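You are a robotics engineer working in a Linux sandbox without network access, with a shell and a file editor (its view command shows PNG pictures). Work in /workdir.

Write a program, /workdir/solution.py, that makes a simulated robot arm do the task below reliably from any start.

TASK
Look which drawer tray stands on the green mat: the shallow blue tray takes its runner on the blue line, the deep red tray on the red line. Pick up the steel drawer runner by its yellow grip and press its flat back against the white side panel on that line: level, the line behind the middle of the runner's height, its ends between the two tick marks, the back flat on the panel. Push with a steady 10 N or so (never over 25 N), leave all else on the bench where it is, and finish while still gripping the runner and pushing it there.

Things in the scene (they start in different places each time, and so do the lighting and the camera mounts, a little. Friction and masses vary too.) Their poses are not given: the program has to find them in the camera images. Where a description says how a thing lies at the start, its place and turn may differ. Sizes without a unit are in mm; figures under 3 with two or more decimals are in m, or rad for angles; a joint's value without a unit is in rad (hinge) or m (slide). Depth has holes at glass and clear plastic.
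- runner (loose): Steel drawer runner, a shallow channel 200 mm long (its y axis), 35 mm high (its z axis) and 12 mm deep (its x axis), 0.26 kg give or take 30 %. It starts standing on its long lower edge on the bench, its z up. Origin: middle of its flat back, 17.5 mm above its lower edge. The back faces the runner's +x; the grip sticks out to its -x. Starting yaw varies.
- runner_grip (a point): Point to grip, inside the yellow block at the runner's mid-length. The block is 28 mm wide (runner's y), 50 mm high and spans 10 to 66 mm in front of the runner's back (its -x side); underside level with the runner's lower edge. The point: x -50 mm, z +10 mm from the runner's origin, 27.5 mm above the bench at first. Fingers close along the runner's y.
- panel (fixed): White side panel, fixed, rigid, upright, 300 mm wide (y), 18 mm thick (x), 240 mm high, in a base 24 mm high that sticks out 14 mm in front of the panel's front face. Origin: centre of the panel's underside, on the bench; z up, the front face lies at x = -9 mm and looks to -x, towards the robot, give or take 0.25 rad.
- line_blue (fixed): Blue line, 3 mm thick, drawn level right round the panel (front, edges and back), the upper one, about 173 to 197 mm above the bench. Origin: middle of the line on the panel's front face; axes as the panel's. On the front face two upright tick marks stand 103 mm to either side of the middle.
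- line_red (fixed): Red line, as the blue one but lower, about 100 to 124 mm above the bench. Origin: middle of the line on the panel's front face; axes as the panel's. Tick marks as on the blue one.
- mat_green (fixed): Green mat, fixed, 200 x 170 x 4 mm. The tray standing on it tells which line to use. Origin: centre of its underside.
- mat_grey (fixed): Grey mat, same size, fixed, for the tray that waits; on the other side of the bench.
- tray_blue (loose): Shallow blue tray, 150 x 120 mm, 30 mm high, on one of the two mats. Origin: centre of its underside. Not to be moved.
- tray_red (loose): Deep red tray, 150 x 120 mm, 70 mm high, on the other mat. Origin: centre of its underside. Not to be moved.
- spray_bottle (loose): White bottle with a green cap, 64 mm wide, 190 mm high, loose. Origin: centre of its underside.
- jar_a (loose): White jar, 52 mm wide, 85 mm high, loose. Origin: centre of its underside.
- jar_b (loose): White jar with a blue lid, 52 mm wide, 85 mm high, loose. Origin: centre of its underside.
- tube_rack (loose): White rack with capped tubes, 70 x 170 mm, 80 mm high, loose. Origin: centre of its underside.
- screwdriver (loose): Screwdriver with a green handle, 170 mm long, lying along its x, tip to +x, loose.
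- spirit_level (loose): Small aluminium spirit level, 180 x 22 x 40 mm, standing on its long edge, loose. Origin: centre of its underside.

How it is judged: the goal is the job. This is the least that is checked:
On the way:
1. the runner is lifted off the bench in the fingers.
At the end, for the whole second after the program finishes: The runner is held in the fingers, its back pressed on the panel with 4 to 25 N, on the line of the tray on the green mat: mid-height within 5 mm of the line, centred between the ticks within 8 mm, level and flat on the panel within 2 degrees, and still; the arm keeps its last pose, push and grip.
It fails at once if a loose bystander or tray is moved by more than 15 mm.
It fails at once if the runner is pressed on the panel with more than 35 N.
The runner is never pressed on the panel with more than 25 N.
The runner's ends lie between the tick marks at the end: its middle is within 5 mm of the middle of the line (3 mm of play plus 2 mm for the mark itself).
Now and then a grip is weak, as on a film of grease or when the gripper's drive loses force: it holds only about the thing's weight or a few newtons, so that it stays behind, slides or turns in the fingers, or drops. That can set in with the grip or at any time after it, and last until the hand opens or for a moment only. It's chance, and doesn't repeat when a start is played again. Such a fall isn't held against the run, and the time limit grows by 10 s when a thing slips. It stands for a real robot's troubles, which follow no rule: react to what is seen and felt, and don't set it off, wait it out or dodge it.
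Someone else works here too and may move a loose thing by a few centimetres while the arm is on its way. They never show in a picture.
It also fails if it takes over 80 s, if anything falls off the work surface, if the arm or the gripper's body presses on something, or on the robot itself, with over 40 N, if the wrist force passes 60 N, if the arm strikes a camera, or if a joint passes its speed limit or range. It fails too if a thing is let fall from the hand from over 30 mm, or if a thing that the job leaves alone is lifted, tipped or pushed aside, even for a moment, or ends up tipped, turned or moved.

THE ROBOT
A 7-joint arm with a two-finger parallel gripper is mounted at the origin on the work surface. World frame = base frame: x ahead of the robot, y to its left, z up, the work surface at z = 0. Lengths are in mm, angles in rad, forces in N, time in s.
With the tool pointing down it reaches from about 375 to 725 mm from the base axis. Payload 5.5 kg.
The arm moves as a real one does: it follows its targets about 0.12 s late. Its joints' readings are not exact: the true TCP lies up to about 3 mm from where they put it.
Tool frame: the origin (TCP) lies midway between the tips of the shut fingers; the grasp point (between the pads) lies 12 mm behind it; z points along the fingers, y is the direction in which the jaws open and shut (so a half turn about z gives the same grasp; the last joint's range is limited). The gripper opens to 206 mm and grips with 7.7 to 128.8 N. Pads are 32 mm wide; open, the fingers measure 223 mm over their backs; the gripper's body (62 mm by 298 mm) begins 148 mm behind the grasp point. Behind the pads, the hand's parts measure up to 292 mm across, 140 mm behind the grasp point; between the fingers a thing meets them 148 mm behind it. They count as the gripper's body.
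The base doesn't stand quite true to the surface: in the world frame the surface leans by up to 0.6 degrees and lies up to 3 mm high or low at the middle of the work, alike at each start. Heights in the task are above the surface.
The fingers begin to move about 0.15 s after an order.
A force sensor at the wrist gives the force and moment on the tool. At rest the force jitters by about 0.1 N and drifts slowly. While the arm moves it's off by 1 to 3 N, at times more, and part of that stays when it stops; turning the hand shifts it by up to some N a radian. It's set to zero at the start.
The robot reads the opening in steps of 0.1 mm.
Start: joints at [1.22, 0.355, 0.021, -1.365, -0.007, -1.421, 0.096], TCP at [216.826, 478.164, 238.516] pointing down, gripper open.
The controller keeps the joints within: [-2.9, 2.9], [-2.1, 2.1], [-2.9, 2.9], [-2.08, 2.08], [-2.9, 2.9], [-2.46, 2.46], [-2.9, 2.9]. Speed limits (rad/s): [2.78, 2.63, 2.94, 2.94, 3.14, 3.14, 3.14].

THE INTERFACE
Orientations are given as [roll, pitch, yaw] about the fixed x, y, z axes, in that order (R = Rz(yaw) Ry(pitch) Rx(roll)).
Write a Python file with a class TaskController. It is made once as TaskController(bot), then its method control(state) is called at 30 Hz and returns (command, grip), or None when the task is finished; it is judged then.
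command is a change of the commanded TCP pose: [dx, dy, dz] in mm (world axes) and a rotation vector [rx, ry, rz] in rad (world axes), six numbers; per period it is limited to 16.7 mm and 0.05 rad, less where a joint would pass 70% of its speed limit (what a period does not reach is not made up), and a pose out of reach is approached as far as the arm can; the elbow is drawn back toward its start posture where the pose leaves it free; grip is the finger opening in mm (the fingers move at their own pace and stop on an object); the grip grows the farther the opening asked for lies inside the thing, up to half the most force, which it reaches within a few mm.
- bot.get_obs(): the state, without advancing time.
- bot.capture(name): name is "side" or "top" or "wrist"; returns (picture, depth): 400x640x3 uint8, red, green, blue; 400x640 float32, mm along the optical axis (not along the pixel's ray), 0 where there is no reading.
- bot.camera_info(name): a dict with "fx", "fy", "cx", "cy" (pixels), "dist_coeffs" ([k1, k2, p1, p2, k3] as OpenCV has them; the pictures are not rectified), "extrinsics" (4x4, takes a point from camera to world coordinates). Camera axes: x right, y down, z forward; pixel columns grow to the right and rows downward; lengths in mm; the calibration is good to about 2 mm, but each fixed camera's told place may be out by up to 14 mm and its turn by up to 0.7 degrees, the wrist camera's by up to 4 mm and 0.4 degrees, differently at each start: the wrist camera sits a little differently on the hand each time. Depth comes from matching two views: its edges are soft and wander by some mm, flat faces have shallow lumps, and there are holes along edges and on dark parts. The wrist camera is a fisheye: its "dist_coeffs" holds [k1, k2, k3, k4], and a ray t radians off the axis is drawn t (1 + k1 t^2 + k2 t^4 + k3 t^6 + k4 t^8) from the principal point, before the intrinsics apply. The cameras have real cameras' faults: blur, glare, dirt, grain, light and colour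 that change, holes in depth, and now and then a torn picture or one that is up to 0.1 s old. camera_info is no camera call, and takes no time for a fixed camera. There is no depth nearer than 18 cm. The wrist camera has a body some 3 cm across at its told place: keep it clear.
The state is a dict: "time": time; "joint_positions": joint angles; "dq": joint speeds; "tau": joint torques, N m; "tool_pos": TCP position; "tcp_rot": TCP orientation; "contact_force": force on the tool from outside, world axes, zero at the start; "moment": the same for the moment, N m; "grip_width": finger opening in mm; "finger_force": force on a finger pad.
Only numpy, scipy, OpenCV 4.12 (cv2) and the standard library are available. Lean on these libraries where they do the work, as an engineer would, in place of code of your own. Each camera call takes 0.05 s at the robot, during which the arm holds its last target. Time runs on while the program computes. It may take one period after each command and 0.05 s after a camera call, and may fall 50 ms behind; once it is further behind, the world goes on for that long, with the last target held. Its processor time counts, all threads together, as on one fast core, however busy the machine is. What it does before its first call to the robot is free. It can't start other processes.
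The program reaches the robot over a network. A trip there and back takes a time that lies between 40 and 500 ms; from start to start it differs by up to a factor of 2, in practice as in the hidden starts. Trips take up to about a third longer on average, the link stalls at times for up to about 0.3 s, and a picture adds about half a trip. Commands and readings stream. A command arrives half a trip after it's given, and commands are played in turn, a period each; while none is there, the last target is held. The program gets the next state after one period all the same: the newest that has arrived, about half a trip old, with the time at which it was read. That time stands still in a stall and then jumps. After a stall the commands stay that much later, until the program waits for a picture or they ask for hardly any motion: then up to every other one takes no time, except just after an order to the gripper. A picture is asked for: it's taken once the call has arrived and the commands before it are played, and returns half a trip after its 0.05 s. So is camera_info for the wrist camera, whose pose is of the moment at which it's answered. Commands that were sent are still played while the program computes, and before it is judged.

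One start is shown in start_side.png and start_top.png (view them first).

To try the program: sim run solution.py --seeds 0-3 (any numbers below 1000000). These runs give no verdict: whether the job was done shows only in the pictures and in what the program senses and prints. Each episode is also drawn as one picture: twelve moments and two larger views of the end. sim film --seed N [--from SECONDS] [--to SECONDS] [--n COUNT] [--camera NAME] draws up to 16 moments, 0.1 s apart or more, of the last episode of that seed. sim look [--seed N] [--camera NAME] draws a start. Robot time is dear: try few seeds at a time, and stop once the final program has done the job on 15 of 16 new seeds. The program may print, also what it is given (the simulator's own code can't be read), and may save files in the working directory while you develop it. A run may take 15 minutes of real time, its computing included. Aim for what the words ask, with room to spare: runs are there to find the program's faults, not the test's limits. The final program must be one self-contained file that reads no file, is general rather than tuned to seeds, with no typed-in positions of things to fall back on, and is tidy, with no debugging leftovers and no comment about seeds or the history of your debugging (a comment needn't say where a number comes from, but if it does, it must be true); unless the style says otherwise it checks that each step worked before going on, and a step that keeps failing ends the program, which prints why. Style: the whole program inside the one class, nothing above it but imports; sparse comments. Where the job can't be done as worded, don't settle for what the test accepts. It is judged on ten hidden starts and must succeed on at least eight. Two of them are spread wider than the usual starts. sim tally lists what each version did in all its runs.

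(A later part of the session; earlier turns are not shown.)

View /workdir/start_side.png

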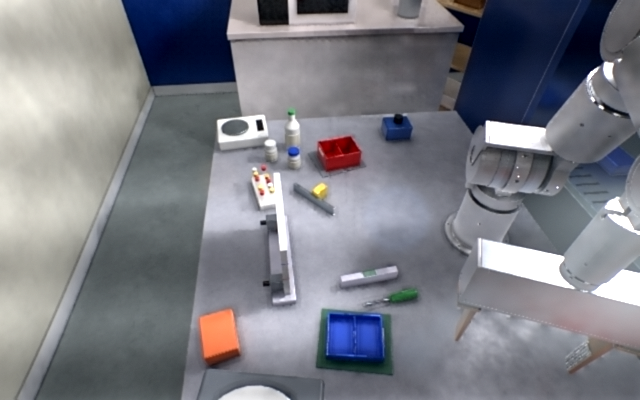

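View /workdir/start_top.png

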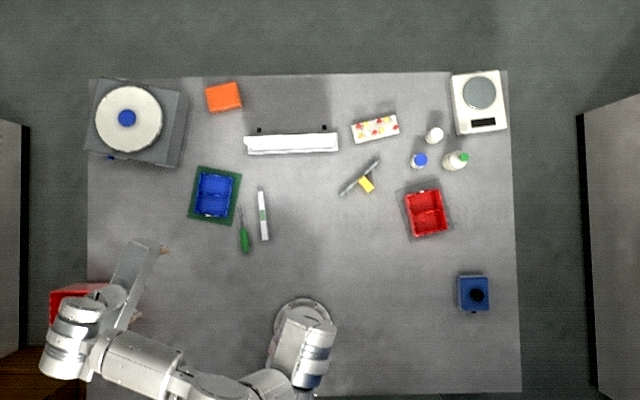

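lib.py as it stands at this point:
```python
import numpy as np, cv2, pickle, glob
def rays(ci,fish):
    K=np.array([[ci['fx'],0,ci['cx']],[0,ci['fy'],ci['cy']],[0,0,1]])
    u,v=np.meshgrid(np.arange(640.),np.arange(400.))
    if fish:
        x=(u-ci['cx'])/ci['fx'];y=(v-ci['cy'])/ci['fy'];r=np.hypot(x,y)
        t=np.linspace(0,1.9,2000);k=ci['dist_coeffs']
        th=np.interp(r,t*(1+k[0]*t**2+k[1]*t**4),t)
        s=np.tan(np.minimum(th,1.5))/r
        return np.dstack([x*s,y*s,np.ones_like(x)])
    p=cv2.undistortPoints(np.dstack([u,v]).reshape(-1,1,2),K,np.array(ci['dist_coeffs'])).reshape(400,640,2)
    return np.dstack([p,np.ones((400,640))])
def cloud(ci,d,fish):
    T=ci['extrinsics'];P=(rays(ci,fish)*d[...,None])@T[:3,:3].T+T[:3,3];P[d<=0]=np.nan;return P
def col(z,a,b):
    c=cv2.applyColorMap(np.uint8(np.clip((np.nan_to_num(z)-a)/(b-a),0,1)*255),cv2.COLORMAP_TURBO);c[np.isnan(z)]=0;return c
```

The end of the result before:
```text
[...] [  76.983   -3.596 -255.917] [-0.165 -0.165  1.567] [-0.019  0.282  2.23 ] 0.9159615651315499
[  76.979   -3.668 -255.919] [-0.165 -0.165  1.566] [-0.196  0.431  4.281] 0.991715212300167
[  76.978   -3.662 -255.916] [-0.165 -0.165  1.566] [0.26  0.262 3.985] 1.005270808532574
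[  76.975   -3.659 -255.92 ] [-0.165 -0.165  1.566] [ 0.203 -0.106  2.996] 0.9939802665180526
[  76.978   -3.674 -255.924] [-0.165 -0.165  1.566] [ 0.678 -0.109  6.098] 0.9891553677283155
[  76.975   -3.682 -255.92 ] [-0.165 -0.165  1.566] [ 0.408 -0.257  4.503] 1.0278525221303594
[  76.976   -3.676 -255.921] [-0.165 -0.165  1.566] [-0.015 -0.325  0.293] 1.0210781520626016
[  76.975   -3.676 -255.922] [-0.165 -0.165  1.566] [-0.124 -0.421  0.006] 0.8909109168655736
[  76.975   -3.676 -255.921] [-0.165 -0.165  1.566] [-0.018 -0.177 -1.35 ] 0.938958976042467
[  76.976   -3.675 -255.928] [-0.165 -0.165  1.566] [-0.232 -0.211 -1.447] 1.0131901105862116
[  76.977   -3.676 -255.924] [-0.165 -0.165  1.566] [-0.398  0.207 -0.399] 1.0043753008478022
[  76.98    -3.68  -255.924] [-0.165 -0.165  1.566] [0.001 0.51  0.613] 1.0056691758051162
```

```bash
cd /workdir; cat > pan.py <<'E'
from lib import *
np.set_printoptions(suppress=True,precision=3,linewidth=160)
def proj(ci,W):
    T=ci['extrinsics'];c=(W-T[:3,3])@T[:3,:3];r=np.hypot(c[...,0],c[...,1]);t=np.arctan2(r,c[...,2]);k=ci['dist_coeffs']
    d=t*(1+k[0]*t*t+k[1]*t**4)/r
    return (ci['cx']+ci['fx']*d*c[...,0]).astype('f4'),(ci['cy']+ci['fy']*d*c[...,1]).astype('f4')
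rows=[]
for f in sorted(glob.glob('data/p_*.pkl')):
  log,V=pickle.load(open(f,'rb'));o=[];seed=None
  for n,ci,im,d,st in [V[3],V[2],V[4],V[5]]:
    C=cloud(ci,d,True).reshape(-1,3);C=C[(C[:,0]>200)&(C[:,0]<900)&(abs(C[:,1])<600)]
    B=C[abs(C[:,2])<20];w=np.ones(len(B),bool);A=np.c_[B[:,:2],np.ones(len(B))]
    for t in (8,4,3,2.5): 
        x=np.linalg.lstsq(A[w],B[w,2],rcond=None)[0];w=abs(A@x-B[:,2])<t
    up=np.r_[-x[:2],1];up/=np.linalg.norm(up);h=C@up-x[2]
    if seed is None:
        S=C[(h>228)&(h<250)&(C[:,0]>560)];m=S.mean(0);u=np.linalg.svd(S[:,:2]-m[:2],full_matrices=False)[2][0];u*=np.sign(u[1]);nn=np.r_[u[1],-u[0],0];seed=(m,nn);print('cent',np.percentile(h[C[:,1]>380],99.9))
    m,nn=seed;ey=np.cross(up,nn)
    F=C[(abs((C-m)@nn)<20)&(abs((C-m)@ey)<140)&(h>35)&(h<230)]
    G=F
    for t in (6,3,2.5,2.5):
        c=G.mean(0);nn=np.linalg.svd(G-c,full_matrices=False)[2][2];nn*=np.sign(nn[0]);G=F[abs((F-c)@nn)<t]
    tilt=nn@up;sd=np.std((G-c)@nn);nn=nn-tilt*up;nn/=np.linalg.norm(nn);ey=np.cross(up,nn)
    F=C[(abs((C-c)@nn)<3)&(h>35)&(h<230)&(abs((C-m)@ey)<190)];lo,hi=np.percentile((F-c)@ey,[.3,99.7]);org=c+ey*(lo+hi)/2-up*(c@up-x[2])
    yy,zz=np.meshgrid(np.arange(170,-170.1,-.75),np.arange(260,0,-.75))
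    R=cv2.remap(im,*proj(ci,org+yy[...,None]*ey+zz[...,None]*up),cv2.INTER_CUBIC)
    pr=R[:,60:-60].astype(float).mean(1)[:,1];pr=pr-cv2.GaussianBlur(pr[:,None],(0,0),8)[:,0];z=zz[:,0]
    L=[]
    for a,b in((165,205),(92,132)):
        k=np.argmin(np.where((z>a)&(z<b),pr,0));w=np.maximum(-pr[k-6:k+7],0);L.append(w@z[k-6:k+7]/w.sum())
    print(org,np.arctan2(nn[1],nn[0])*57.3,'tilt %.2f sd %.2f w %.1f'%(tilt*57.3,sd,hi-lo),np.array(L))
    o.append(R[...,::-1])
  rows.append(np.hstack(o))
cv2.imwrite('m.png',np.vstack(rows))
E
python3 pan.py
```

View /workdir/m.png

```text
cent 192.33104692212936
[680.889  89.386   4.704] -14.135748858722913 tilt 0.10 sd 1.04 w 293.4 [187.071 119.127]
[683.911  90.054   6.154] -14.28060588429649 tilt -0.16 sd 1.16 w 293.2 [186.801 118.71 ]
[681.066  90.23    2.946] -13.919871367025035 tilt 0.13 sd 0.88 w 293.8 [186.951 118.999]
[682.325  92.332   2.625] -13.741823200435553 tilt -0.09 sd 0.89 w 291.5 [187.07  119.165]
cent 193.5772645636547
[636.74  117.114  -0.43 ] -13.808594776706158 tilt 0.18 sd 1.00 w 293.3 [174.816 109.041]
[641.377 118.038   4.924] -14.118325046111163 tilt -0.06 sd 1.07 w 292.7 [174.244 108.061]
[637.136 119.271  -1.209] -13.686151721967247 tilt 0.04 sd 0.83 w 296.1 [174.963 108.793]
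[639.469 122.157  -1.765] -13.67883997647938 tilt 0.13 sd 0.87 w 292.7 [174.742 109.031]
```

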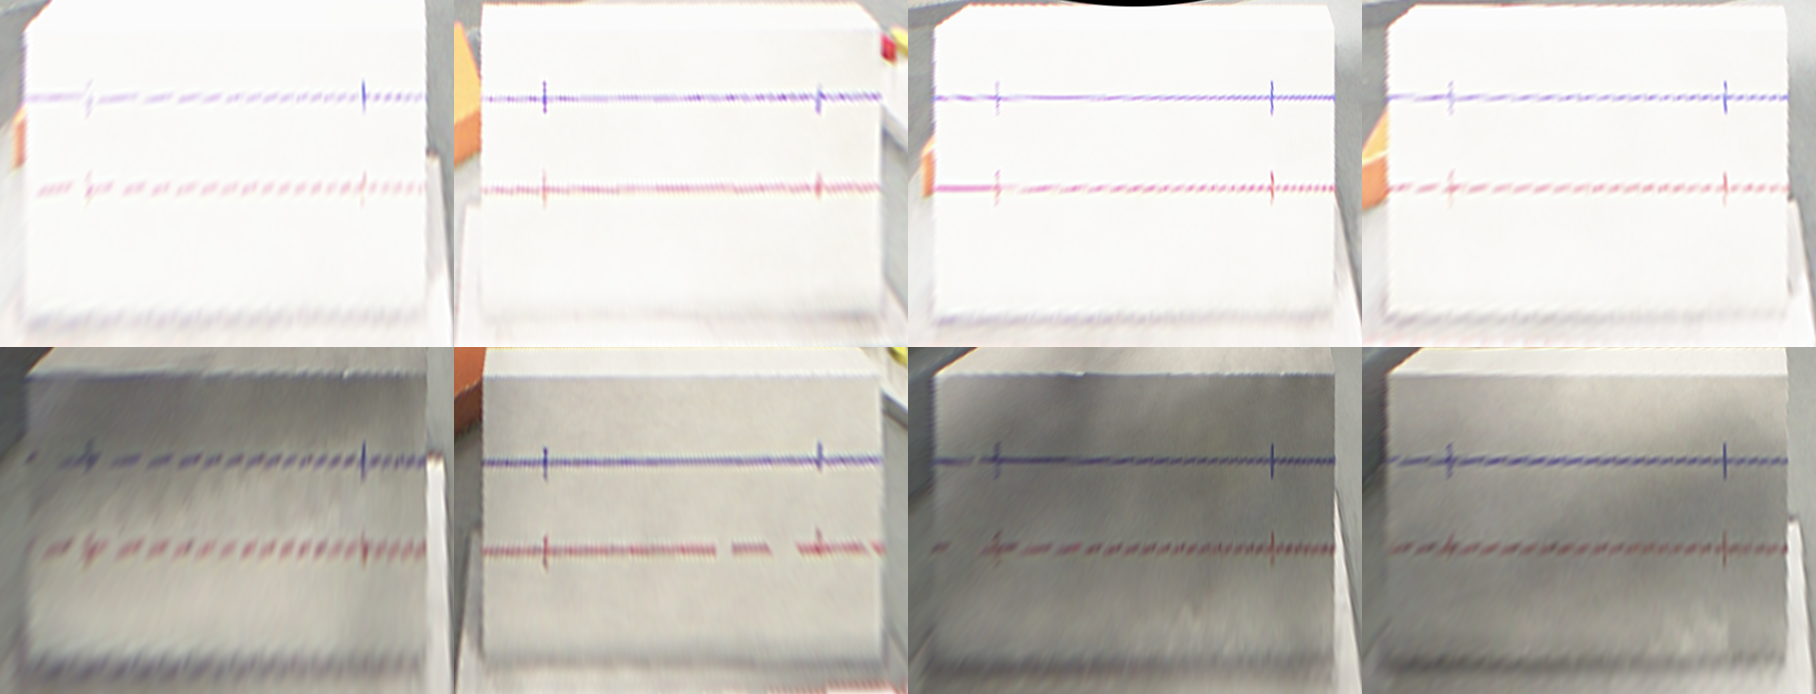

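```bash
cd /workdir; cat > solution.py <<'E'
from itertools import product
from types import SimpleNamespace

import cv2
import numpy as np
from scipy.ndimage import gaussian_filter1d, median_filter
from scipy.optimize import least_squares
from scipy.spatial import cKDTree
from scipy.spatial.transform import Rotation


class TaskController:
    """Presses the drawer runner on the line of the tray that stands on the green mat.

    Poses are 4x4 matrices, lengths mm. A grasp is the tool's pose in the runner's frame.
    Boxes are (low corner, high corner).
    """

    class Retry(Exception):
        """The attempt failed; another may work."""

    class Abort(Exception):
        """The job cannot go on."""

    RATE = 30
    PUSH = 10.0
    ATTEMPTS = 6
    BLOCK = np.array([[-66, -14, -17.5], [-10, 14, 32.5]])
    RAIL = np.array([[-12, -100, -17.5], [0, 100, 17.5]])
    GRIP_POINT = np.array([-50.0, 0, 10])
    LINE_RANGE = {"blue": (163, 207), "red": (90, 134)}
    JOINT_AXES = np.array([[0, 0, 1], [0, 1, 0], [0, 0, 1], [0, -1, 0], [0, 0, 1], [0, -1, 0], [0, 0, 1.0]])
    LINKS = np.array([[0, 0, 333], [0, 99.8, 0], [0, 0, 458.3], [0, -82.7, 0], [0, 0, 365.5],
                      [0, -63.8, 0], [0, 0, 469.2]])
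    JOINT_LIMITS = np.array([2.9, 2.1, 2.9, 2.08, 2.9, 2.46, 2.9])
    DOWN = Rotation.from_euler("x", np.pi)

    def __init__(self, bot):
        cv2.setNumThreads(1)
        self.bot = bot
        self.samples, self.normals = self.runner_surface()
        self.lens = bot.camera_info("wrist")
        self.state = bot.get_obs()
        self.target = self.tool()
        self.mount = np.linalg.inv(self.target) @ self.lens["extrinsics"]
        self.rays = self.pixel_rays()
        self.opening = self.state["grip_width"]
        self.view = self.panel = self.colour = self.runner = self.held = None
        self.width = 28.0
        self.scenery = self.obstacles = np.empty((0, 3))
        self.steps = self.job()

    def control(self, state):
        self.state = state
        try:
            return next(self.steps), self.opening
        except StopIteration:
            return None
        except self.Abort as why:
            self.say(f"giving up: {why}")
            return None

    def say(self, text):
        print(f"[{self.state['time']:5.1f} s] {text}")

    # ---- the job

    def job(self):
        yield from self.survey()
        for _ in range(self.ATTEMPTS):
            try:
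                if self.held is None:
                    yield from self.pick()
                if self.fits_panel(self.held):
                    yield from self.present()
                    yield from self.press()
                    return
                self.say("this grip does not suit the panel: setting the runner down to grip it anew")
            except self.Retry as why:
                self.say(str(why))
            yield from self.set_down()
        raise self.Abort(f"the runner is not in place after {self.ATTEMPTS} attempts")

    def lookouts(self):
        return [self.pose([410, y, 290], self.hand_turn(yaw)) for y, yaw in ((0, 0), (-130, -0.2), (150, 0.2))]

    def survey(self):
        votes = self.tray_votes(self.look())
        for lookout in self.lookouts():
            yield from self.move([lookout])
            for _ in range(2):
                view = self.look()
                votes += self.tray_votes(view)
                self.panel = self.find_panel(view) if self.panel is None else self.panel
                self.runner = self.find_runner(view)
                if self.panel is not None and self.runner is not None and votes.max() > 25 + 3 * votes.min():
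                    self.colour = ("blue", "red")[votes.argmax()]
                    self.scenery = self.obstacles = np.vstack([self.clutter(view), self.panel_points()])
                    self.say(f"the {self.colour} tray stands on the green mat")
                    return
        raise self.Abort("cannot make out the panel, the runner and the tray on the green mat")

    def search(self):
        for lookout in [None] + self.lookouts():
            if lookout is not None:
                yield from self.travel(lookout)
            for _ in range(2):
                self.runner = self.find_runner(self.look())
                if self.runner is not None:
                    self.update_obstacles()
                    return
        raise self.Abort("cannot find the runner")

    def pick(self):
        if self.runner is None:
            yield from self.search()
        for _ in range(4):
            grasp, self.width, route = self.plan_grasp()
            planned = self.runner
            self.opening = self.width + 44
            yield from self.move(route)
            self.runner = self.find_runner(self.look())
            if self.runner is None:
                yield from self.search()
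                continue
            self.update_obstacles()
            shift, turn = self.gap(planned @ grasp, self.runner @ grasp)
            if shift < 14 and turn < 0.12 and self.clearance([self.runner @ grasp], self.opening) > 2:
                break
            self.say("the runner is not where it was: planning again")
        else:
            raise self.Abort("cannot get the hand over the runner")

        goal = self.runner @ grasp
        above = self.shifted(goal, -55 * goal[:3, 2])
        try:
            yield from self.move([above, goal], speed=110, guard=14)
            self.opening = self.width - 12
            yield from self.wait_for_fingers()
            if abs(self.state["grip_width"] - self.width) > 4:
                raise self.Retry("the fingers did not close on the grip")
            self.held = grasp
            yield from self.move([self.shifted(goal, [0, 0, 25])], speed=90)
            try:
                self.check_grip(shift=10, turn=0.1)
            except self.Retry:
                yield from self.move([self.shifted(goal, [0, 0, 2])], speed=50, guard=12, tolerant=True)
                raise
        except self.Retry:
            yield from self.release()
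            raise
        self.say("runner lifted")

    def release(self):
        self.opening, self.held, self.runner = self.width + 44, None, None
        yield from self.wait_for_fingers()
        back = self.shifted(self.target, -60 * self.target[:3, 2])
        yield from self.move([back, self.shifted(back, [0, 0, 15])])

    def set_down(self):
        if self.held is None:
            return
        try:
            self.check_grip()
            yield from self.move(self.plan_set_down())
            self.check_grip()
            corners = self.apply(self.tool() @ np.linalg.inv(self.held), self.runner_corners())
            drop = (corners @ self.view.up - self.view.level).min() - 1.5
            yield from self.move([self.shifted(self.target, [0, 0, -drop])], speed=50, guard=8, tolerant=True)
        except self.Retry as why:
            self.say(str(why))
            if self.held is None:
                self.opening, self.runner = self.width + 44, None
                return
        yield from self.release()

    def present(self):
        """Brings the runner to its line, a few mm off the panel."""
        line = self.shifted(self.panel, np.mean(self.LINE_RANGE[self.colour]) * self.panel[:3, 2])
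        yield from self.travel(self.viewing_pose(line))
        self.check_grip(shift=12, turn=0.12)
        self.update_obstacles()
        found = []
        for attempt in range(6):
            line = self.find_line(self.view)
            match = [f for f in found if line is not None and self.gap(f, line)[0] < 1.5]
            if match:
                self.line = self.shifted(line, (match[0] - line)[:3, 3] / 2)
                break
            found += [] if line is None else [line]
            if attempt % 2:
                yield from self.move([self.shifted(self.target, self.panel[:3, :3] @ [4, 9, 4])])
            self.check_grip(shift=3, turn=0.04)
        else:
            raise self.Abort(f"cannot make out the {self.colour} line and its ticks")
        yield from self.move([self.off_panel(30), self.off_panel(8)], speed=200, guard=12)

    def off_panel(self, gap):
        return self.shifted(self.line, -gap * self.line[:3, 0]) @ self.held

    def press(self):
        self.look()
        f0, m0 = yield from self.read_wrench(10)
        n = self.line[:3, 0]
        for i in range(400):
            f = -(self.state["contact_force"] - f0) @ n
            if f > 8:
                break
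            yield self.command(self.shifted(self.target, n * (4 if i < 30 else 1.5) / 30))
        for i in range(45):
            yield np.zeros(6)
        self.look()

    # ---- planning

    def viewing_pose(self, line):
        """The tool's pose with the held runner facing the line, as far back as the arm allows."""
        for gap in (150, 125, 100, 80):
            pose = self.shifted(line, -gap * line[:3, 0]) @ self.held
            if self.reachable([pose], self.state["joint_positions"], stride=False):
                break
        return pose

    def fits_panel(self, grasp):
        pitch = np.arctan2(grasp[0, 2], -grasp[2, 2])
        pads = self.apply(grasp, [0, 0, -12])
        return (grasp[1, 1] < -0.95 and -0.06 < pitch < 0.3
                and -64 < pads[0] < -34 and -8 < pads[2] < 26)

    def grasps(self):
        """(cost, grasp, width) for the runner as it lies, cheapest first."""
        options = []
        for pitch, flip in product(np.arange(-0.8, 4.5, 0.2), (0, np.pi)):
            turn = Rotation.from_euler("y", -pitch) * self.hand_turn(flip)
            options.append((self.pose(self.GRIP_POINT + turn.apply([0, 0, 12]), turn), 28.0))
        if self.runner[2, 2] > 0.95:
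            options += [(self.pose([-33, 0, -5], self.hand_turn(yaw)), 66.0) for yaw in (np.pi / 2, -np.pi / 2)]
        ranked = []
        for grasp, width in options:
            tool = self.runner @ grasp
            lean = np.arccos(np.clip(-tool[2, 2], -1, 1))
            pitch = np.arccos(np.clip(-grasp[2, 2], -1, 1))
            if lean < 1.05:
                cost = 3 * (not self.fits_panel(grasp)) + 1.2 * lean + 1.6 * pitch + 0.5 * (width > 30)
                ranked.append((cost + 0.1 * abs(self.coordinates(tool)[5]), grasp, width))
        return sorted(ranked, key=lambda option: option[0])

    def plan_grasp(self):
        for margin in (9, 3):
            for _, grasp, width in self.grasps():
                goal = self.runner @ grasp
                descent = [self.shifted(goal, -d * goal[:3, 2]) for d in (60, 30, 0)]
                if self.clearance(descent, width + 44) > margin:
                    route = self.route(descent[0], max(width + 44, self.state["grip_width"]), then=goal)
                    if route is not None:
                        return grasp, width, route
        raise self.Abort("no clear way to grip the runner")

    def plan_set_down(self):
        """A route that ends with the runner over a free spot, as upright as the hand can hold it."""
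        here = self.tool()
        now = here @ np.linalg.inv(self.held)
        pitch = np.arctan2(self.held[0, 2], -self.held[2, 2])
        ready = self.pose(self.GRIP_POINT - [0, 0, 12], self.DOWN)
        floor = cKDTree(self.obstacles[:, :2])
        spots = []
        for reach, bearing, heading in product((420, 460, 500, 540), np.arange(-0.9, 0.91, 0.15),
                                               np.arange(-2.0, 2.1, 0.5)):
            centre = reach * np.array([np.cos(bearing), np.sin(bearing), 0]) + [0, 0, now[2, 3] * 0 + 17.5]
            turn = Rotation.from_euler("z", bearing + heading)
            runner = self.pose(centre - turn.apply([-50, 0, 0]), turn)
            room = floor.query(self.apply(runner, self.samples[::6])[:, :2], distance_upper_bound=70)[0].min()
            if room > 18:
                spots.append((min(room, 70), heading, runner))
        for lean in (1.05, 0.7, 0.35, 0):
            tilt = self.pose([0, 0, 0], Rotation.from_euler("y", pitch - np.clip(pitch, -lean, lean)))
            ranked = []
            for room, heading, runner in spots:
                goal = runner @ tilt @ self.held
                lowest = self.apply(runner @ tilt, self.runner_corners())[:, 2].min()
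                goal = self.shifted(goal, [0, 0, self.bench_z(goal[:3, 3]) - lowest])
                change = self.coordinates(goal) - self.coordinates(here)
                cost = np.linalg.norm(change[:2]) / 200 + 0.7 * abs(change[5]) + 0.8 * abs(heading) - room / 20
                ranked.append((cost, goal, runner @ ready))
            ranked.sort(key=lambda option: option[0])
            tries = 0
            for _, goal, regrasp in ranked:
                if tries < 12 and self.clearance([goal, regrasp], self.width + 44) > 20:
                    tries += 1
                    route = self.route(self.shifted(goal, [0, 0, 22]), self.width, then=goal)
                    if route is not None:
                        return route
        raise self.Abort("no free spot to set the runner down")

    def route(self, goal, opening, then=None):
        """The lowest clear way to the goal as waypoints, or None."""
        start, joints = self.target, self.state["joint_positions"]
        if not self.reachable([goal] + ([] if then is None else [then]), joints, stride=False):
            return None
        need = min(22, self.clearance([start], opening, self.held) - 2,
                   self.clearance([goal], opening, self.held) - 2)
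        on_bench = self.held is None and self.runner is not None
        for height in (0, 100, 140, 200, 300, 360):
            if on_bench and height == 0:
                height = 75
            up, over = (self.shifted(p, [0, 0, max(0, height - p[2, 3])]) for p in (start, goal))
            hub = up.copy()
            hub[:2, 3] *= 430 / np.linalg.norm(hub[:2, 3])
            turned = over.copy()
            turned[:2, 3] = hub[:2, 3]
            high = self.shifted(over, [0, 0, max(0, up[2, 3] - over[2, 3])])
            for way in ([up, over, goal], [up, high, goal], [up, hub, over, goal], [up, hub, turned, over, goal]):
                poses = self.thinned(self.trajectory(way))
                if (self.clearance(poses, opening, self.held) >= need
                        and self.reachable(list(poses) + ([] if then is None else [then]), joints)):
                    return way
        return None

    def travel(self, goal):
        route = self.route(goal, self.state["grip_width"])
        if route is None:
            raise self.Abort("no clear way for the arm")
        yield from self.move(route)

    def hand_boxes(self, opening):
        half = opening / 2
        return np.array([[[-17, -half - 11, -35], [17, half + 11, 0]],
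                         [[-19, -half - 24, -95], [19, half + 24, -35]],
                         [[-22, -half - 44, -160], [22, half + 44, -95]],
                         [[-31, -149, -260], [31, 149, -154]],
                         [[30, -22, -276], [96, 18, -238]],
                         [[-62, -62, -400], [62, 62, -260]],
                         [[-110, -130, -560], [110, 130, -400]]])

    def clearance(self, poses, opening, grasp=None):
        """Least distance from the hand, and the runner if it is held, to the obstacles; capped."""
        least, boxes = 40.0, self.hand_boxes(opening)
        for pose in poses:
            inverse = np.linalg.inv(pose)
            local = self.apply(inverse, self.obstacles)
            local = local[(local[:, 2] < 130) & (np.abs(local[:, 0]) < 160) & (np.abs(local[:, 1]) < 190)]
            if len(local):
                least = min(least, *(self.box_distance(local, box).min() for box in boxes))
                if grasp is not None:
                    local = self.apply(grasp, local)
                    least = min(least, *(self.box_distance(local, box).min() for box in (self.BLOCK, self.RAIL)))
            if least < -5:
                break
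        return least

    def reachable(self, poses, joints, stride=True):
        """Follows the poses with a model of the arm. Without stride it starts from a neutral posture."""
        q = np.array(joints)
        if not stride:
            x = self.coordinates(poses[0])
            bearing = np.arctan2(x[1], x[0])
            q = np.array([bearing + 0.35, 0.45, -0.25, -1.55, 0.1, -1.15, bearing - x[5]])
        for pose in poses:
            for _ in range(25):
                turns = Rotation.from_rotvec(self.JOINT_AXES * q[:, None]).as_matrix()
                frame, point, axes, origins = np.eye(3), np.zeros(3), [], []
                for axis, turn, link in zip(self.JOINT_AXES, turns, self.LINKS):
                    axes.append(frame @ axis)
                    origins.append(point)
                    frame = frame @ turn
                    point = point + frame @ link
                twist = cv2.Rodrigues(pose[:3, :3] @ (frame * [-1, -1, 1]).T)[0].ravel()
                error = np.r_[(pose[:3, 3] - point) / 400, twist]
                if np.abs(error).max() < 0.004:
                    break
                jacobian = np.vstack([np.cross(axes, point - np.array(origins)).T / 400, np.transpose(axes)])
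                step = jacobian.T @ np.linalg.solve(jacobian @ jacobian.T + 1e-3 * np.eye(6), error)
                q += step * min(1, 0.4 / np.abs(step).max())
            else:
                return False
            if (np.abs(q) > self.JOINT_LIMITS - [0.1, 0.1, 0.1, 0.04, 0.1, 0.1, 0.1]).any() or q[3] > -0.25:
                return False
        return True

    # ---- motion

    def tool(self):
        return self.pose(self.state["tool_pos"], Rotation.from_euler("xyz", self.state["tcp_rot"]))

    def hand_turn(self, yaw):
        return Rotation.from_euler("z", yaw) * self.DOWN

    def coordinates(self, pose):
        """Position, lean and yaw; the yaw is wrapped so that paths keep off the last joint's stop."""
        axis = np.cross([0, 0, -1], pose[:3, 2])
        lean = axis / np.sinc(np.arccos(np.clip(-pose[2, 2], -1, 1)) / np.pi)
        ahead = Rotation.from_rotvec(-lean).apply(pose[:3, 0].copy())
        bearing = np.arctan2(pose[1, 3], pose[0, 3])
        yaw = bearing + (np.arctan2(ahead[1], ahead[0]) - bearing + np.pi) % (2 * np.pi) - np.pi
        return np.r_[pose[:3, 3], lean[:2], yaw]

    def trajectory(self, waypoints, speed=380):
        """Poses, one a period, along overlapping minimum-jerk legs."""
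        points = np.array([self.coordinates(p) for p in [self.target] + waypoints])
        legs, end, last = [], 0.0, 0.0
        for leg in np.diff(points, axis=0):
            length, lean, yaw = np.linalg.norm(leg[:3]), np.linalg.norm(leg[3:5]), abs(leg[5])
            if length > 0.02 or lean + yaw > 1e-4:
                span = max(1.875 * max(length / speed, (1.8 * lean + yaw) / 1.35),
                           0.27 * (length + 150 * (lean + yaw)) ** 0.3, 0.3)
                begin = end - 0.25 * min(span, last)
                legs.append((leg, begin, span))
                end, last = begin + span, span
        times = np.arange(1, int(end * self.RATE) + 2) / self.RATE
        x = np.tile(points[0], (len(times), 1))
        for leg, begin, span in legs:
            s = np.clip((times - begin) / span, 0, 1)[:, None]
            x += leg * s ** 3 * (10 - 15 * s + 6 * s * s)
        turns = Rotation.from_rotvec(np.c_[x[:, 3:5], 0 * times]) * self.hand_turn(x[:, 5])
        poses = np.tile(np.eye(4), (len(x), 1, 1))
        poses[:, :3, :3], poses[:, :3, 3] = turns.as_matrix(), x[:, :3]
        return poses

    @staticmethod
    def thinned(poses):
        change = np.diff(poses, axis=0, prepend=poses[:1])
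        way = np.cumsum(np.linalg.norm(change[:, :3, 3], axis=1)
                        + 110 * np.linalg.norm(change[:, :3, :3], axis=(1, 2)))
        return poses[np.r_[np.unique(way // 25, return_index=True)[1], -1]]

    def command(self, pose):
        turn = Rotation.from_matrix(pose[:3, :3] @ self.target[:3, :3].T).as_rotvec()
        step = np.r_[pose[:3, 3] - self.target[:3, 3], turn]
        self.target = pose
        return step

    def move(self, waypoints, speed=380, guard=None, tolerant=False):
        """Moves and comes to rest. A force change above the guard stops the arm where it was felt."""
        force = self.state["contact_force"]
        for _ in range(3):
            for pose in self.trajectory(waypoints, speed):
                yield self.command(pose)
                if guard and np.linalg.norm(self.state["contact_force"] - force) > guard:
                    for back in self.trajectory([self.tool()]):
                        yield self.command(back)
                    if tolerant:
                        return
                    raise self.Retry("the hand met something on its way")
            yield from self.settle()
            shift, turn = self.gap(self.tool(), self.target)
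            touching = guard and np.linalg.norm(self.state["contact_force"] - force) > guard / 3
            if (shift < 2.5 and turn < 0.008) or touching or tolerant:
                return
            self.target, waypoints = self.tool(), waypoints[-1:]
        raise self.Abort("the arm does not reach its target")

    def settle(self):
        trail = []
        for tick in range(4 * self.RATE):
            yield np.zeros(6)
            now, pose = self.state["time"], self.tool()
            trail.append((now, pose))
            older = [i for i, (t, _) in enumerate(trail) if t <= now - 0.22]
            if older:
                wander = np.max([self.gap(p, pose) for _, p in trail[older[-1]:]], axis=0)
                shift, turn = self.gap(pose, self.target)
                if wander[0] < 0.5 and wander[1] < 0.002 and ((shift < 1.5 and turn < 0.005) or tick > 45):
                    return

    def wait_for_fingers(self):
        trail, first = [], self.state["grip_width"]
        for tick in range(4 * self.RATE):
            yield np.zeros(6)
            now, width = self.state["time"], self.state["grip_width"]
            trail.append((now, width))
            older = [w for t, w in trail if t <= now - 0.2]
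            if older and abs(older[-1] - width) < 0.3 and (abs(width - first) > 5 or tick > 45):
                return

    def read_wrench(self, periods):
        readings = []
        for _ in range(periods):
            yield np.zeros(6)
            readings.append([self.state["contact_force"], self.state["moment"]])
        return np.mean(readings, axis=0)

    # ---- vision

    def pixel_rays(self):
        u, v = np.meshgrid(np.arange(640), np.arange(280))
        xy = np.dstack([(u - self.lens["cx"]) / self.lens["fx"], (v - self.lens["cy"]) / self.lens["fy"]])
        radius = np.maximum(np.linalg.norm(xy, axis=2, keepdims=True), 1e-9)
        angles = np.linspace(0, 1.45, 1000)
        angle = np.interp(radius, self.fisheye(angles), angles)
        return np.dstack([xy / radius * np.tan(angle), np.ones(u.shape)])

    def fisheye(self, angle):
        return angle * np.polyval([*self.lens["dist_coeffs"][3::-1], 1], angle * angle)

    def project(self, view, points):
        local = self.apply(np.linalg.inv(view.camera), points)
        radius = np.hypot(local[..., 0], local[..., 1]) + 1e-9
        scale = self.fisheye(np.arctan2(radius, local[..., 2])) / radius
        return (self.lens["cx"] + self.lens["fx"] * scale * local[..., 0],
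                self.lens["cy"] + self.lens["fy"] * scale * local[..., 1], local[..., 2])

    def look(self):
        """Takes a wrist picture and works out its points, the bench's plane and the colours."""
        for _ in range(4):
            picture, depth = self.bot.capture("wrist")
            self.state = self.bot.get_obs()
            view = self.interpret(picture[:280], depth[:280])
            if view is not None:
                self.view = view
                return view
        raise self.Abort("the wrist camera does not show the bench")

    def interpret(self, picture, depth):
        tool = self.tool()
        camera = tool @ self.mount
        points = self.apply(camera, self.rays * depth[..., None])
        reach = np.hypot(points[..., 0], points[..., 1])
        valid = (depth > 0) & (reach > 200) & (reach < 950) & (points[..., 0] > 0) & (points[..., 2] > -25)
        near = np.linalg.norm(points[..., :2] - tool[:2, 3], axis=2) < 450
        bench = valid & near & (points[..., 2] < 20)
        if bench.sum() < 2000:
            return None
        sample = points[bench][::5]
        design = np.c_[sample[:, :2], np.ones(len(sample))]
        plane = np.array([0, 0, np.median(sample[:, 2])])
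        for band in (8, 4, 2.5, 2):
            keep = np.abs(design @ plane - sample[:, 2]) < band
            plane = np.linalg.lstsq(design[keep], sample[keep, 2], rcond=None)[0]
        if keep.mean() < 0.4:
            return None
        up = self.unit([-plane[0], -plane[1], 1])
        grey = np.median(picture[bench][::5], axis=0) + 1.0
        balanced = picture.astype(np.float32) * (grey.mean() / grey / 255).astype(np.float32)
        hue, saturation, value = cv2.split(cv2.cvtColor(cv2.GaussianBlur(balanced, (3, 3), 0.6), cv2.COLOR_RGB2HSV))
        return SimpleNamespace(picture=picture, depth=depth, tool=tool, camera=camera, points=points, valid=valid,
                               up=up, level=plane[2], height=points @ up - plane[2],
                               hue=hue, saturation=saturation * (value > 0.06))

    def bench_z(self, point):
        return self.view.level - self.view.up[:2] @ point[:2]

    @staticmethod
    def coloured(view, hue, spread, saturation):
        return view.valid & (np.abs((view.hue - hue + 180) % 360 - 180) < spread) & (view.saturation > saturation)

    def tray_votes(self, view):
        """How many points of green mat lie next to the blue and to the red tray."""
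        mat = view.points[self.coloured(view, 140, 40, 0.13) & (view.height > 1.5) & (view.height < 8)]
        votes = np.zeros(2)
        for i, (hue, low, top) in enumerate(((225, 12, 38), (0, 40, 78))):
            tray = view.points[self.coloured(view, hue, 22, 0.3) & (view.height > low) & (view.height < top)]
            if len(tray) > 20 and len(mat):
                distance = cKDTree(tray[:, :2]).query(mat[:, :2], k=[10], distance_upper_bound=60)[0]
                votes[i] = np.isfinite(distance).sum()
        return votes

    def clutter(self, view):
        """Points of everything that stands on the bench, but for the hand and the runner."""
        kernel = np.ones((3, 3), np.uint8)
        relief = cv2.dilate(view.depth, kernel) - cv2.erode(np.where(view.depth > 0, view.depth, 1e4), kernel)
        points = view.points[view.valid & (view.height > 9) & (view.height < 250) & (relief < 35)]
        points = points[np.unique((points // 7) @ [1, 1e3, 1e6], return_index=True)[1]]
        local = self.apply(np.linalg.inv(view.tool), points)
        half = self.state["grip_width"] / 2
        own = (self.box_distance(local, np.array([[-20, -half - 30, -300], [20, half + 30, 0]])) < 10)
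        runner = self.runner if self.held is None else view.tool @ np.linalg.inv(self.held)
        own |= self.runner_distance(self.apply(np.linalg.inv(runner), points)) < 13
        points = points[~own]
        return points[cKDTree(points).query(points, k=[4])[0][:, 0] < 14]

    def update_obstacles(self):
        points = np.vstack([self.clutter(self.view), self.scenery])
        if self.held is None:
            points = points[self.runner_distance(self.apply(np.linalg.inv(self.runner), points)) > 5]
        self.obstacles = points[np.unique((points // 7) @ [1, 1e3, 1e6], return_index=True)[1]]

    def panel_points(self):
        grid = list(product((0, 18), np.linspace(-150, 150, 26), np.linspace(24, 240, 19)))
        return self.apply(self.panel, np.array(grid))

    def find_panel(self, view):
        """The panel's frame: on the bench under the middle of the front face."""
        top = view.valid & (view.height > 205) & (view.height < 250)
        count, labels = cv2.connectedComponents(cv2.dilate(top.astype(np.uint8), np.ones((5, 5), np.uint8)))
        for label in range(1, count):
            points = view.points[top & (labels == label)]
            if len(points) > 100:
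                centre = points.mean(axis=0)
                along = np.linalg.svd(points[:, :2] - centre[:2], full_matrices=False)[2][0]
                along *= np.sign(along[1])
                guess = self.on_bench(view, centre, [along[1], -along[0], 0])
                panel = self.fit_panel(view, guess) if along[1] > 0.7 else None
                if panel is not None:
                    return panel
        return None

    def on_bench(self, view, point, ahead):
        frame = np.eye(4)
        left = self.unit(np.cross(view.up, ahead))
        frame[:3] = np.c_[np.cross(left, view.up), left, view.up, point - view.up * (point @ view.up - view.level)]
        return frame

    def fit_panel(self, view, guess):
        points = view.points[view.valid & (view.height > 36) & (view.height < 228)]
        frame = guess
        for band, width in ((22, 190), (8, 175), (3, 160), (2.5, 160)):
            local = self.apply(np.linalg.inv(frame), points)
            face = local[(np.abs(local[:, 0]) < band) & (np.abs(local[:, 1]) < width)]
            if len(face) < 400:
                return None
            slope, offset = np.polyfit(face[:, 1], face[:, 0], 1)
            upper = face[face[:, 2] > np.median(face[:, 2])]
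            left, right = np.percentile(upper[:, 1], [0.5, 99.5])
            middle = (left + right) / 2
            frame = self.on_bench(view, self.apply(frame, [offset + slope * middle, middle, 0]),
                                  frame[:3, :3] @ [1, -slope, 0])
        return frame if 270 < right - left < 315 else None

    def find_line(self, view):
        """The wanted line's frame, from the picture redrawn square-on at 2 pixels a mm."""
        panel = self.fit_panel(view, self.panel)
        if panel is None:
            return None
        low, high = self.LINE_RANGE[self.colour]
        ys, zs = np.arange(-135, 135.1, 0.5), np.arange(low - 14, high + 14, 0.5)
        y, z = np.meshgrid(ys, zs)
        u, v, _ = self.project(view, self.apply(panel, np.dstack([0 * y, y, z])))
        channels = [0, 1] if self.colour == "blue" else [1, 2]
        shade = np.log(view.picture[..., channels].mean(axis=2, dtype=np.float32) + 10)
        shade = cv2.remap(shade, u.astype(np.float32), v.astype(np.float32), cv2.INTER_LINEAR)

        ink = self.ridge(shade.mean(axis=1), 61)
        row = np.argmax(ink * (zs > low) * (zs < high))
        height = self.centroid(zs, ink, row)
        beside = (np.abs(zs - height) > 3) & (np.abs(zs - height) < 12)
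        marks = self.ridge(shade[beside].mean(axis=0), 31)
        span = 412
        pair = np.sqrt(marks[:-span] * marks[span:]) + 0.1 * (marks[:-span] + marks[span:])
        column = pair.argmax()
        ticks = [self.centroid(ys, marks, c) for c in (column, column + span)]
        middle = np.mean(ticks)
        distinct = (ink[row] > max(0.012, 5 * np.median(ink))
                    and min(marks[column], marks[column + span]) > max(0.005, 3 * np.mean(marks)))
        if not (distinct and abs(ticks[1] - ticks[0] - 206) < 4 and abs(middle) < 8):
            return None
        self.panel = self.shifted(panel, middle * panel[:3, 1])
        return self.shifted(self.panel, height * panel[:3, 2])

    @staticmethod
    def ridge(profile, window):
        smooth = gaussian_filter1d(profile, 1.5)
        return np.maximum(median_filter(smooth, window) - smooth, 0)

    @staticmethod
    def centroid(axis, strength, index):
        near = np.abs(axis - axis[index]) < 5
        weight = np.maximum(strength[near] - 0.3 * strength[near].max(), 0) + 1e-9
        return np.average(axis[near], weights=weight)

    def runner_corners(self):
        return np.array([corner for box in (self.BLOCK, self.RAIL) for corner in product(*box.T)])

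    def runner_distance(self, local):
        return np.minimum(self.box_distance(local, self.BLOCK), self.box_distance(local, self.RAIL))

    def runner_surface(self):
        points, normals = [], []
        for box, axis, side in product((self.BLOCK, self.RAIL), range(3), (0, 1)):
            ticks = [np.linspace(a, b, 2 * max(1, round((b - a) / 13)) + 1)[1::2] for a, b in box.T]
            ticks[axis] = [box[side, axis]]
            face = np.array(list(product(*ticks)))
            normal = np.eye(3)[axis] * (2 * side - 1)
            face = face[self.runner_distance(face + normal) > 0.5]
            points.append(face)
            normals.append(np.tile(normal, (len(face), 1)))
        return np.vstack(points), np.vstack(normals)

    def yellow(self, view):
        return self.coloured(view, 56, 13, 0.2)

    def agreement(self, view, poses, slack):
        """How well the depth bears out the runner at each pose: about 1 for a full match."""
        poses = np.asarray(poses)
        turns = poses[:, :3, :3].transpose(0, 2, 1)
        points = self.samples @ turns + poses[:, None, :3, 3]
        sight = view.camera[:3, 3] - points
        facing = ((self.normals @ turns) * sight).sum(axis=2) / np.linalg.norm(sight, axis=2)
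        weight = np.where(facing > 0.25, facing, 0)
        u, v, expected = self.project(view, points)
        u, v = np.clip(np.rint(u).astype(int), 0, 639), np.clip(np.rint(v).astype(int), 0, 279)
        seen = view.depth[v, u]
        error = (seen - expected) * facing
        score = np.where(seen > 0, 1.0 * (np.abs(error) < slack) - (error > slack + 10), 0)
        return (score * weight).sum(axis=1) / weight.sum(axis=1)

    def refine_runner(self, view, pose, points, is_yellow, bands=(12, 5, 3.5)):
        pivot = np.array([-25.0, 0, 0])
        for band in bands:
            local = self.apply(np.linalg.inv(pose), points)
            block = local[is_yellow & (self.box_distance(local, self.BLOCK) < 2 * band)]
            rail = local[~is_yellow & (self.box_distance(local, self.RAIL) < band)]
            if len(block) < 25:
                return None
            block, rail = (p[::len(p) // 500 + 1] for p in (block, rail))

            def change(x):
                turn = cv2.Rodrigues(x[3:] / 50)[0]
                return np.vstack([np.c_[turn, x[:3] + pivot - turn @ pivot], [0, 0, 0, 1]])

            def residuals(x):
                move = change(x)
                return np.r_[self.box_distance(self.apply(move, block), self.BLOCK),
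                             self.box_distance(self.apply(move, rail), self.RAIL), 0.3 * x]

            fit = least_squares(residuals, np.zeros(6), loss="soft_l1", f_scale=1.0, max_nfev=8, ftol=1e-3)
            pose = pose @ np.linalg.inv(change(fit.x))
        return pose

    def find_runner(self, view):
        """The pose of the runner on the bench, or None."""
        yellow = self.yellow(view)
        local = self.apply(np.linalg.inv(view.tool), view.points)
        free = view.valid & (view.height > 5) & (view.height < 130) & (local[..., 2] > 4)
        count, labels, stats, _ = cv2.connectedComponentsWithStats((yellow & free).astype(np.uint8))
        blobs = [view.points[labels == k] for k in np.argsort(-stats[1:, 4])[:4] + 1 if stats[k, 4] > 45]
        upright = [(0, 0)]
        fallen = list(product((0, 0.3, -0.3, 0.55, -0.55), np.arange(12) * np.pi / 6))
        best, best_score = None, 0.45
        for postures, blob in product((upright, fallen), blobs):
            centre = np.median(blob, axis=0)
            if np.percentile(np.linalg.norm(blob - centre, axis=1), 80) > 45:
                continue
            centre = centre + 15 * self.unit(centre - view.camera[:3, 3])
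            angles = [(pitch, roll, yaw) for roll, pitch in postures
                      for yaw in np.linspace(0, 2 * np.pi, 72 if postures is upright else 30, endpoint=False)]
            turns = Rotation.from_euler("yxz", angles)
            poses = np.tile(np.eye(4), (len(angles), 1, 1))
            poses[:, :3, :3], poses[:, :3, 3] = turns.as_matrix(), centre - turns.apply(self.BLOCK.mean(axis=0))
            near = free & (np.linalg.norm(view.points - centre, axis=2) < 140)
            for k in np.argsort(-self.agreement(view, poses, 9))[:2 if postures is upright else 8]:
                pose = self.refine_runner(view, poses[k], view.points[near], yellow[near])
                score = -1 if pose is None else self.agreement(view, [pose], 3)[0]
                if score > best_score:
                    best, best_score = pose, score
            if best is not None and postures is upright and best[:3, 2] @ view.up > 0.995:
                base = self.on_bench(view, self.apply(best, [-25, 0, 17.5]), best[:3, 0])
                standing = base @ self.pose([25, 0, 17.5], Rotation.identity())
                if self.gap(standing, best)[0] < 5:
                    return standing
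        return best

    def check_grip(self, shift=np.inf, turn=np.inf):
        """Measures how the runner sits in the fingers; raises Retry if it has moved or gone."""
        for _ in range(3):
            if self.state["grip_width"] < self.width - 6:
                break
            grasp = self.find_grasp(self.look())
            if grasp is not None:
                moved = self.gap(grasp, self.held)
                self.held = grasp
                if moved[0] > shift or moved[1] > turn:
                    raise self.Retry(f"the runner slipped by {moved[0]:.1f} mm and {np.degrees(moved[1]):.1f} deg")
                return
        if self.state["grip_width"] < self.width - 6:
            self.held, self.runner, self.opening = None, None, self.width + 44
            raise self.Retry("the runner fell out of the fingers")
        raise self.Retry("cannot see how the runner sits in the fingers")

    def find_grasp(self, view):
        local = self.apply(np.linalg.inv(view.tool), view.points)
        fingers = ((np.abs(local[..., 0]) < 24) & (np.abs(local[..., 1]) > self.width / 2 - 4)
                   & (np.abs(local[..., 1]) < self.width / 2 + 25) & (local[..., 2] < 5))
        near = view.valid & ~fingers & (np.linalg.norm(local, axis=2) < 150) & (view.height > 5)
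        panel = self.apply(np.linalg.inv(self.panel), view.points)
        near &= ~((panel[..., 0] > -4) & (np.abs(panel[..., 1]) < 160))
        points, yellow = view.points[near], self.yellow(view)[near]
        expected = view.tool @ np.linalg.inv(self.held)
        pose = self.refine_runner(view, expected, points, yellow)
        if pose is None or self.agreement(view, [pose], 3)[0] < 0.5:
            pads = view.tool @ self.pose([0, 0, -12], Rotation.identity())
            poses = [pads @ self.pose([x, 0, z], Rotation.from_euler("y", pitch)) @ np.linalg.inv(pads) @ expected
                     for x, z, pitch in product((-16, 0, 16), (-12, 0, 12, 24), np.arange(-1.8, 1.81, 0.15))]
            fits = [self.refine_runner(view, poses[k], points, yellow)
                    for k in np.argsort(-self.agreement(view, poses, 7))[:4]]
            fits = [p for p in fits + [pose] if p is not None]
            scores = self.agreement(view, fits, 3) if fits else np.zeros(1)
            if scores.max() < 0.3:
                return None
            pose = fits[scores.argmax()]
        return np.linalg.inv(pose) @ view.tool

    # ---- geometry

    @staticmethod
    def pose(position, turn):
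        frame = np.eye(4)
        frame[:3, :3], frame[:3, 3] = turn.as_matrix(), position
        return frame

    @staticmethod
    def shifted(pose, offset):
        moved = pose.copy()
        moved[:3, 3] += offset
        return moved

    @staticmethod
    def apply(pose, points):
        return np.asarray(points) @ pose[:3, :3].T + pose[:3, 3]

    @staticmethod
    def unit(vector):
        return np.asarray(vector) / np.linalg.norm(vector)

    @staticmethod
    def gap(a, b):
        cosine = (np.sum(a[:3, :3] * b[:3, :3]) - 1) / 2
        return np.linalg.norm(a[:3, 3] - b[:3, 3]), np.arccos(np.clip(cosine, -1, 1))

    @staticmethod
    def box_distance(points, box):
        excess = np.abs(points - box.mean(axis=0)) - (box[1] - box[0]) / 2
        outside = np.maximum(excess, 0)
        deepest = np.maximum(np.maximum(excess[:, 0], excess[:, 1]), excess[:, 2])
        return np.sqrt(np.einsum("ij,ij->i", outside, outside)) + np.minimum(deepest, 0)
E
cat > devtail.py <<'E'

import pickle as _pk, time as _tm, traceback as _tb
_Base = TaskController
class TaskController(_Base):
    def __init__(s, bot):
        s._log=[]; s._views=[]; s._ev=[]
        _Base.__init__(s, bot)
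    def interpret(s, picture, depth):
        s._views.append(dict(picture=picture, depth=depth, state=s.state, held=s.held, panel=s.panel, runner=s.runner, width=s.width, colour=s.colour))
        return _Base.interpret(s, picture, depth)
    def find_grasp(s, view):
        g=_Base.find_grasp(s, view)
        if g is not None: s.say(f"  v{len(s._views)-1} grasp {g[:3,3].round(1)} {np.degrees((Rotation.from_matrix(g[:3,:3])*s.DOWN).as_rotvec()).round(2)} sc {s.agreement(view,[view.tool@np.linalg.inv(g)],3)[0]:.2f} ff {s.state['finger_force']:.0f}")
        return g
    def find_runner(s, view):
        g=_Base.find_runner(s, view)
        s.say(f"  v{len(s._views)-1} runner "+("None" if g is None else f"{g[:3,3].round(1)} {np.degrees(Rotation.from_matrix(g[:3,:3]).as_euler('yxz')).round(1)} sc {s.agreement(view,[g],3)[0]:.2f}"))
        return g
    def find_line(s, view):
        g=_Base.find_line(s, view)
        s.say(f"  v{len(s._views)-1} line "+("None" if g is None else f"{g[:3,3].round(1)} {np.degrees(Rotation.from_matrix(g[:3,:3]).as_euler('xyz')).round(2)}"))
        return g
    def control(s, state):
        try: r=_Base.control(s, state)
        except Exception:
            print(_tb.format_exc()); r=None
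        s._log.append((state, s.target.copy(), s.opening))
        if r is None:
            _pk.dump(dict(log=s._log, views=s._views, lens=s.lens, mount=s.mount, line=getattr(s,'line',None), held=s.held), open('/workdir/data/last.pkl','wb'))
        return r
E
cat > go.sh <<'E'
#!/bin/bash
cd /workdir; cat solution.py devtail.py $EXTRA > dev.py
for s in "$@"; do sim run dev.py --seeds $s | grep -v '^1 run'; mv data/last.pkl data/r$s.pkl; done
E
chmod +x go.sh
cat > off.py <<'E'
import pickle, numpy as np, cv2, time, glob
from solution import TaskController, Rotation
np.set_printoptions(suppress=True,precision=2,linewidth=170)
class Bot:
    def __init__(s,ci,st): s.ci=ci; s.st=st
    def camera_info(s,n): return s.ci
    def get_obs(s): return s.st
def load(seed):
    d=pickle.load(open(f'data/r{seed}.pkl','rb')); c=TaskController(Bot(d['lens'],d['views'][0]['state'])); c.mount=d['mount']; return c,d
def setv(c,v):
    c.state=v['state']; c.target=c.tool()
    for k in ('held','panel','runner','width','colour'): setattr(c,k,v[k])
    c.view=c.interpret(v['picture'],v['depth']); return c.view
E
cat > t1.py <<'E'
from off import *
for f in sorted(glob.glob('data/p_*.pkl')):
    log,V=pickle.load(open(f,'rb'))
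    c=TaskController(Bot(V[1][1],V[1][4])); c.colour='red'
    for n,ci,im,d,st in V[1:]:
        c.state=st;t=time.time();v=c.view=c.interpret(im[:280],d[:280]);t1=time.time()
        r=c.find_runner(v);t2=time.time();p=c.find_panel(v)
        if p is not None:c.panel=p
        l=c.find_line(v) if c.panel is not None else None
        print(c.tray_votes(v),None if r is None else (r[:3,3],np.arctan2(r[1,0],r[0,0]).round(3),c.agreement(v,[r],3)),None if p is None else p[:3,3],None if l is None else l[:3,3],round(t1-t,3),round(t2-t1,3))
    n,ci,im,d,st=V[3];c.state=st;c.target=c.tool();v=c.view=c.interpret(im[:280],d[:280]);c.runner=c.find_runner(v);c.panel=c.find_panel(v)
    c.scenery=c.obstacles=np.vstack([c.clutter(v),c.panel_points()]);t=time.time();g,w,r=c.plan_grasp();print(len(c.obstacles),g,w,[c.coordinates(x) for x in r],time.time()-t)
E
OMP_NUM_THREADS=1 python3 t1.py
```

```text
[  0. 967.] None None None 0.025 0.005
[  0. 210.] (array([ 539.94, -199.61,   21.69]), np.float64(2.818), array([0.83])) [683.99  90.32   6.14] [683.57  88.98 124.46] 0.022 0.041
[ 0. 93.] (array([ 537.56, -197.47,   20.58]), np.float64(2.816), array([0.85])) [680.62  88.36   4.67] [681.13  89.58 123.62] 0.014 0.04
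[  0. 269.] (array([ 537.79, -197.08,   19.67]), np.float64(2.814), array([0.96])) None [681.44  90.07 121.75] 0.019 0.041
[  0. 110.] (array([ 540.61, -194.15,   18.75]), np.float64(2.821), array([0.95])) [682.12  91.89   2.58] [682.52  92.68 121.74] 0.013 0.044
[ 0. 42.] (array([ 535.36, -196.85,   20.15]), np.float64(2.82), array([1.])) [679.4   87.64   4.2 ] None 0.016 0.038
[0. 0.] (array([ 541.96, -190.81,   20.78]), np.float64(2.822), array([1.])) None None 0.014 0.053
[ 0. 10.] (array([ 545.46, -194.75,   20.95]), np.float64(2.817), array([1.])) None None 0.015 0.04
7675 [[ -1.   0.  -0. -50.]
 [  0.   1.   0.   0.]
 [  0.   0.  -1.  -2.]
 [  0.   0.   0.   1.]] 28.0 [array([400.27,   0.54, 280.4 ,   0.  ,  -0.  ,  -0.  ]), array([ 584.95, -213.8 ,  280.4 ,    0.01,    0.  ,   -0.33]), array([ 584.95, -213.8 ,   78.48,    0.01,    0.  ,   -0.33])] 0.024614572525024414
[624.   0.] None None None 0.014 0.01
[1085.    0.] (array([ 540.86, -196.61,   23.31]), np.float64(-2.047), array([0.75])) [641.53 118.59   4.98] [640.4  117.61 112.71] 0.02 0.034
[658.   0.] (array([ 537.31, -195.55,   18.86]), np.float64(-2.058), array([0.76])) [636.31 115.15  -0.47] [636.93 118.09 108.14] 0.015 0.037
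[1071.    0.] (array([ 538.73, -193.73,   18.82]), np.float64(-2.05), array([0.92])) None [637.54 120.53 107.34] 0.014 0.043
[352.   0.] (array([ 540.24, -189.95,   16.69]), np.float64(-2.061), array([0.59])) [639.13 120.69  -1.81] [639.82 123.78 107.12] 0.013 0.046
[461.   0.] (array([ 536.73, -192.44,   16.59]), np.float64(-2.056), array([0.96])) None None 0.016 0.042
[0. 0.] (array([ 540.2 , -183.63,   16.14]), np.float64(-2.053), array([0.91])) None None 0.014 0.041
[142.   0.] (array([ 547.34, -183.04,   16.44]), np.float64(-2.057), array([0.83])) None None 0.015 0.038
8048 [[  1.   0.  -0. -50.]
 [  0.  -1.  -0.  -0.]
 [ -0.   0.  -1.  -2.]
 [  0.   0.   0.   1.]] 28.0 [array([400.29,   0.45, 280.42,   0.  ,  -0.  ,  -0.  ]), array([ 560.73, -151.03,  280.42,   -0.01,    0.  ,   -2.06]), array([ 560.73, -151.03,   76.6 ,   -0.01,    0.  ,   -2.06])] 0.02898097038269043
```

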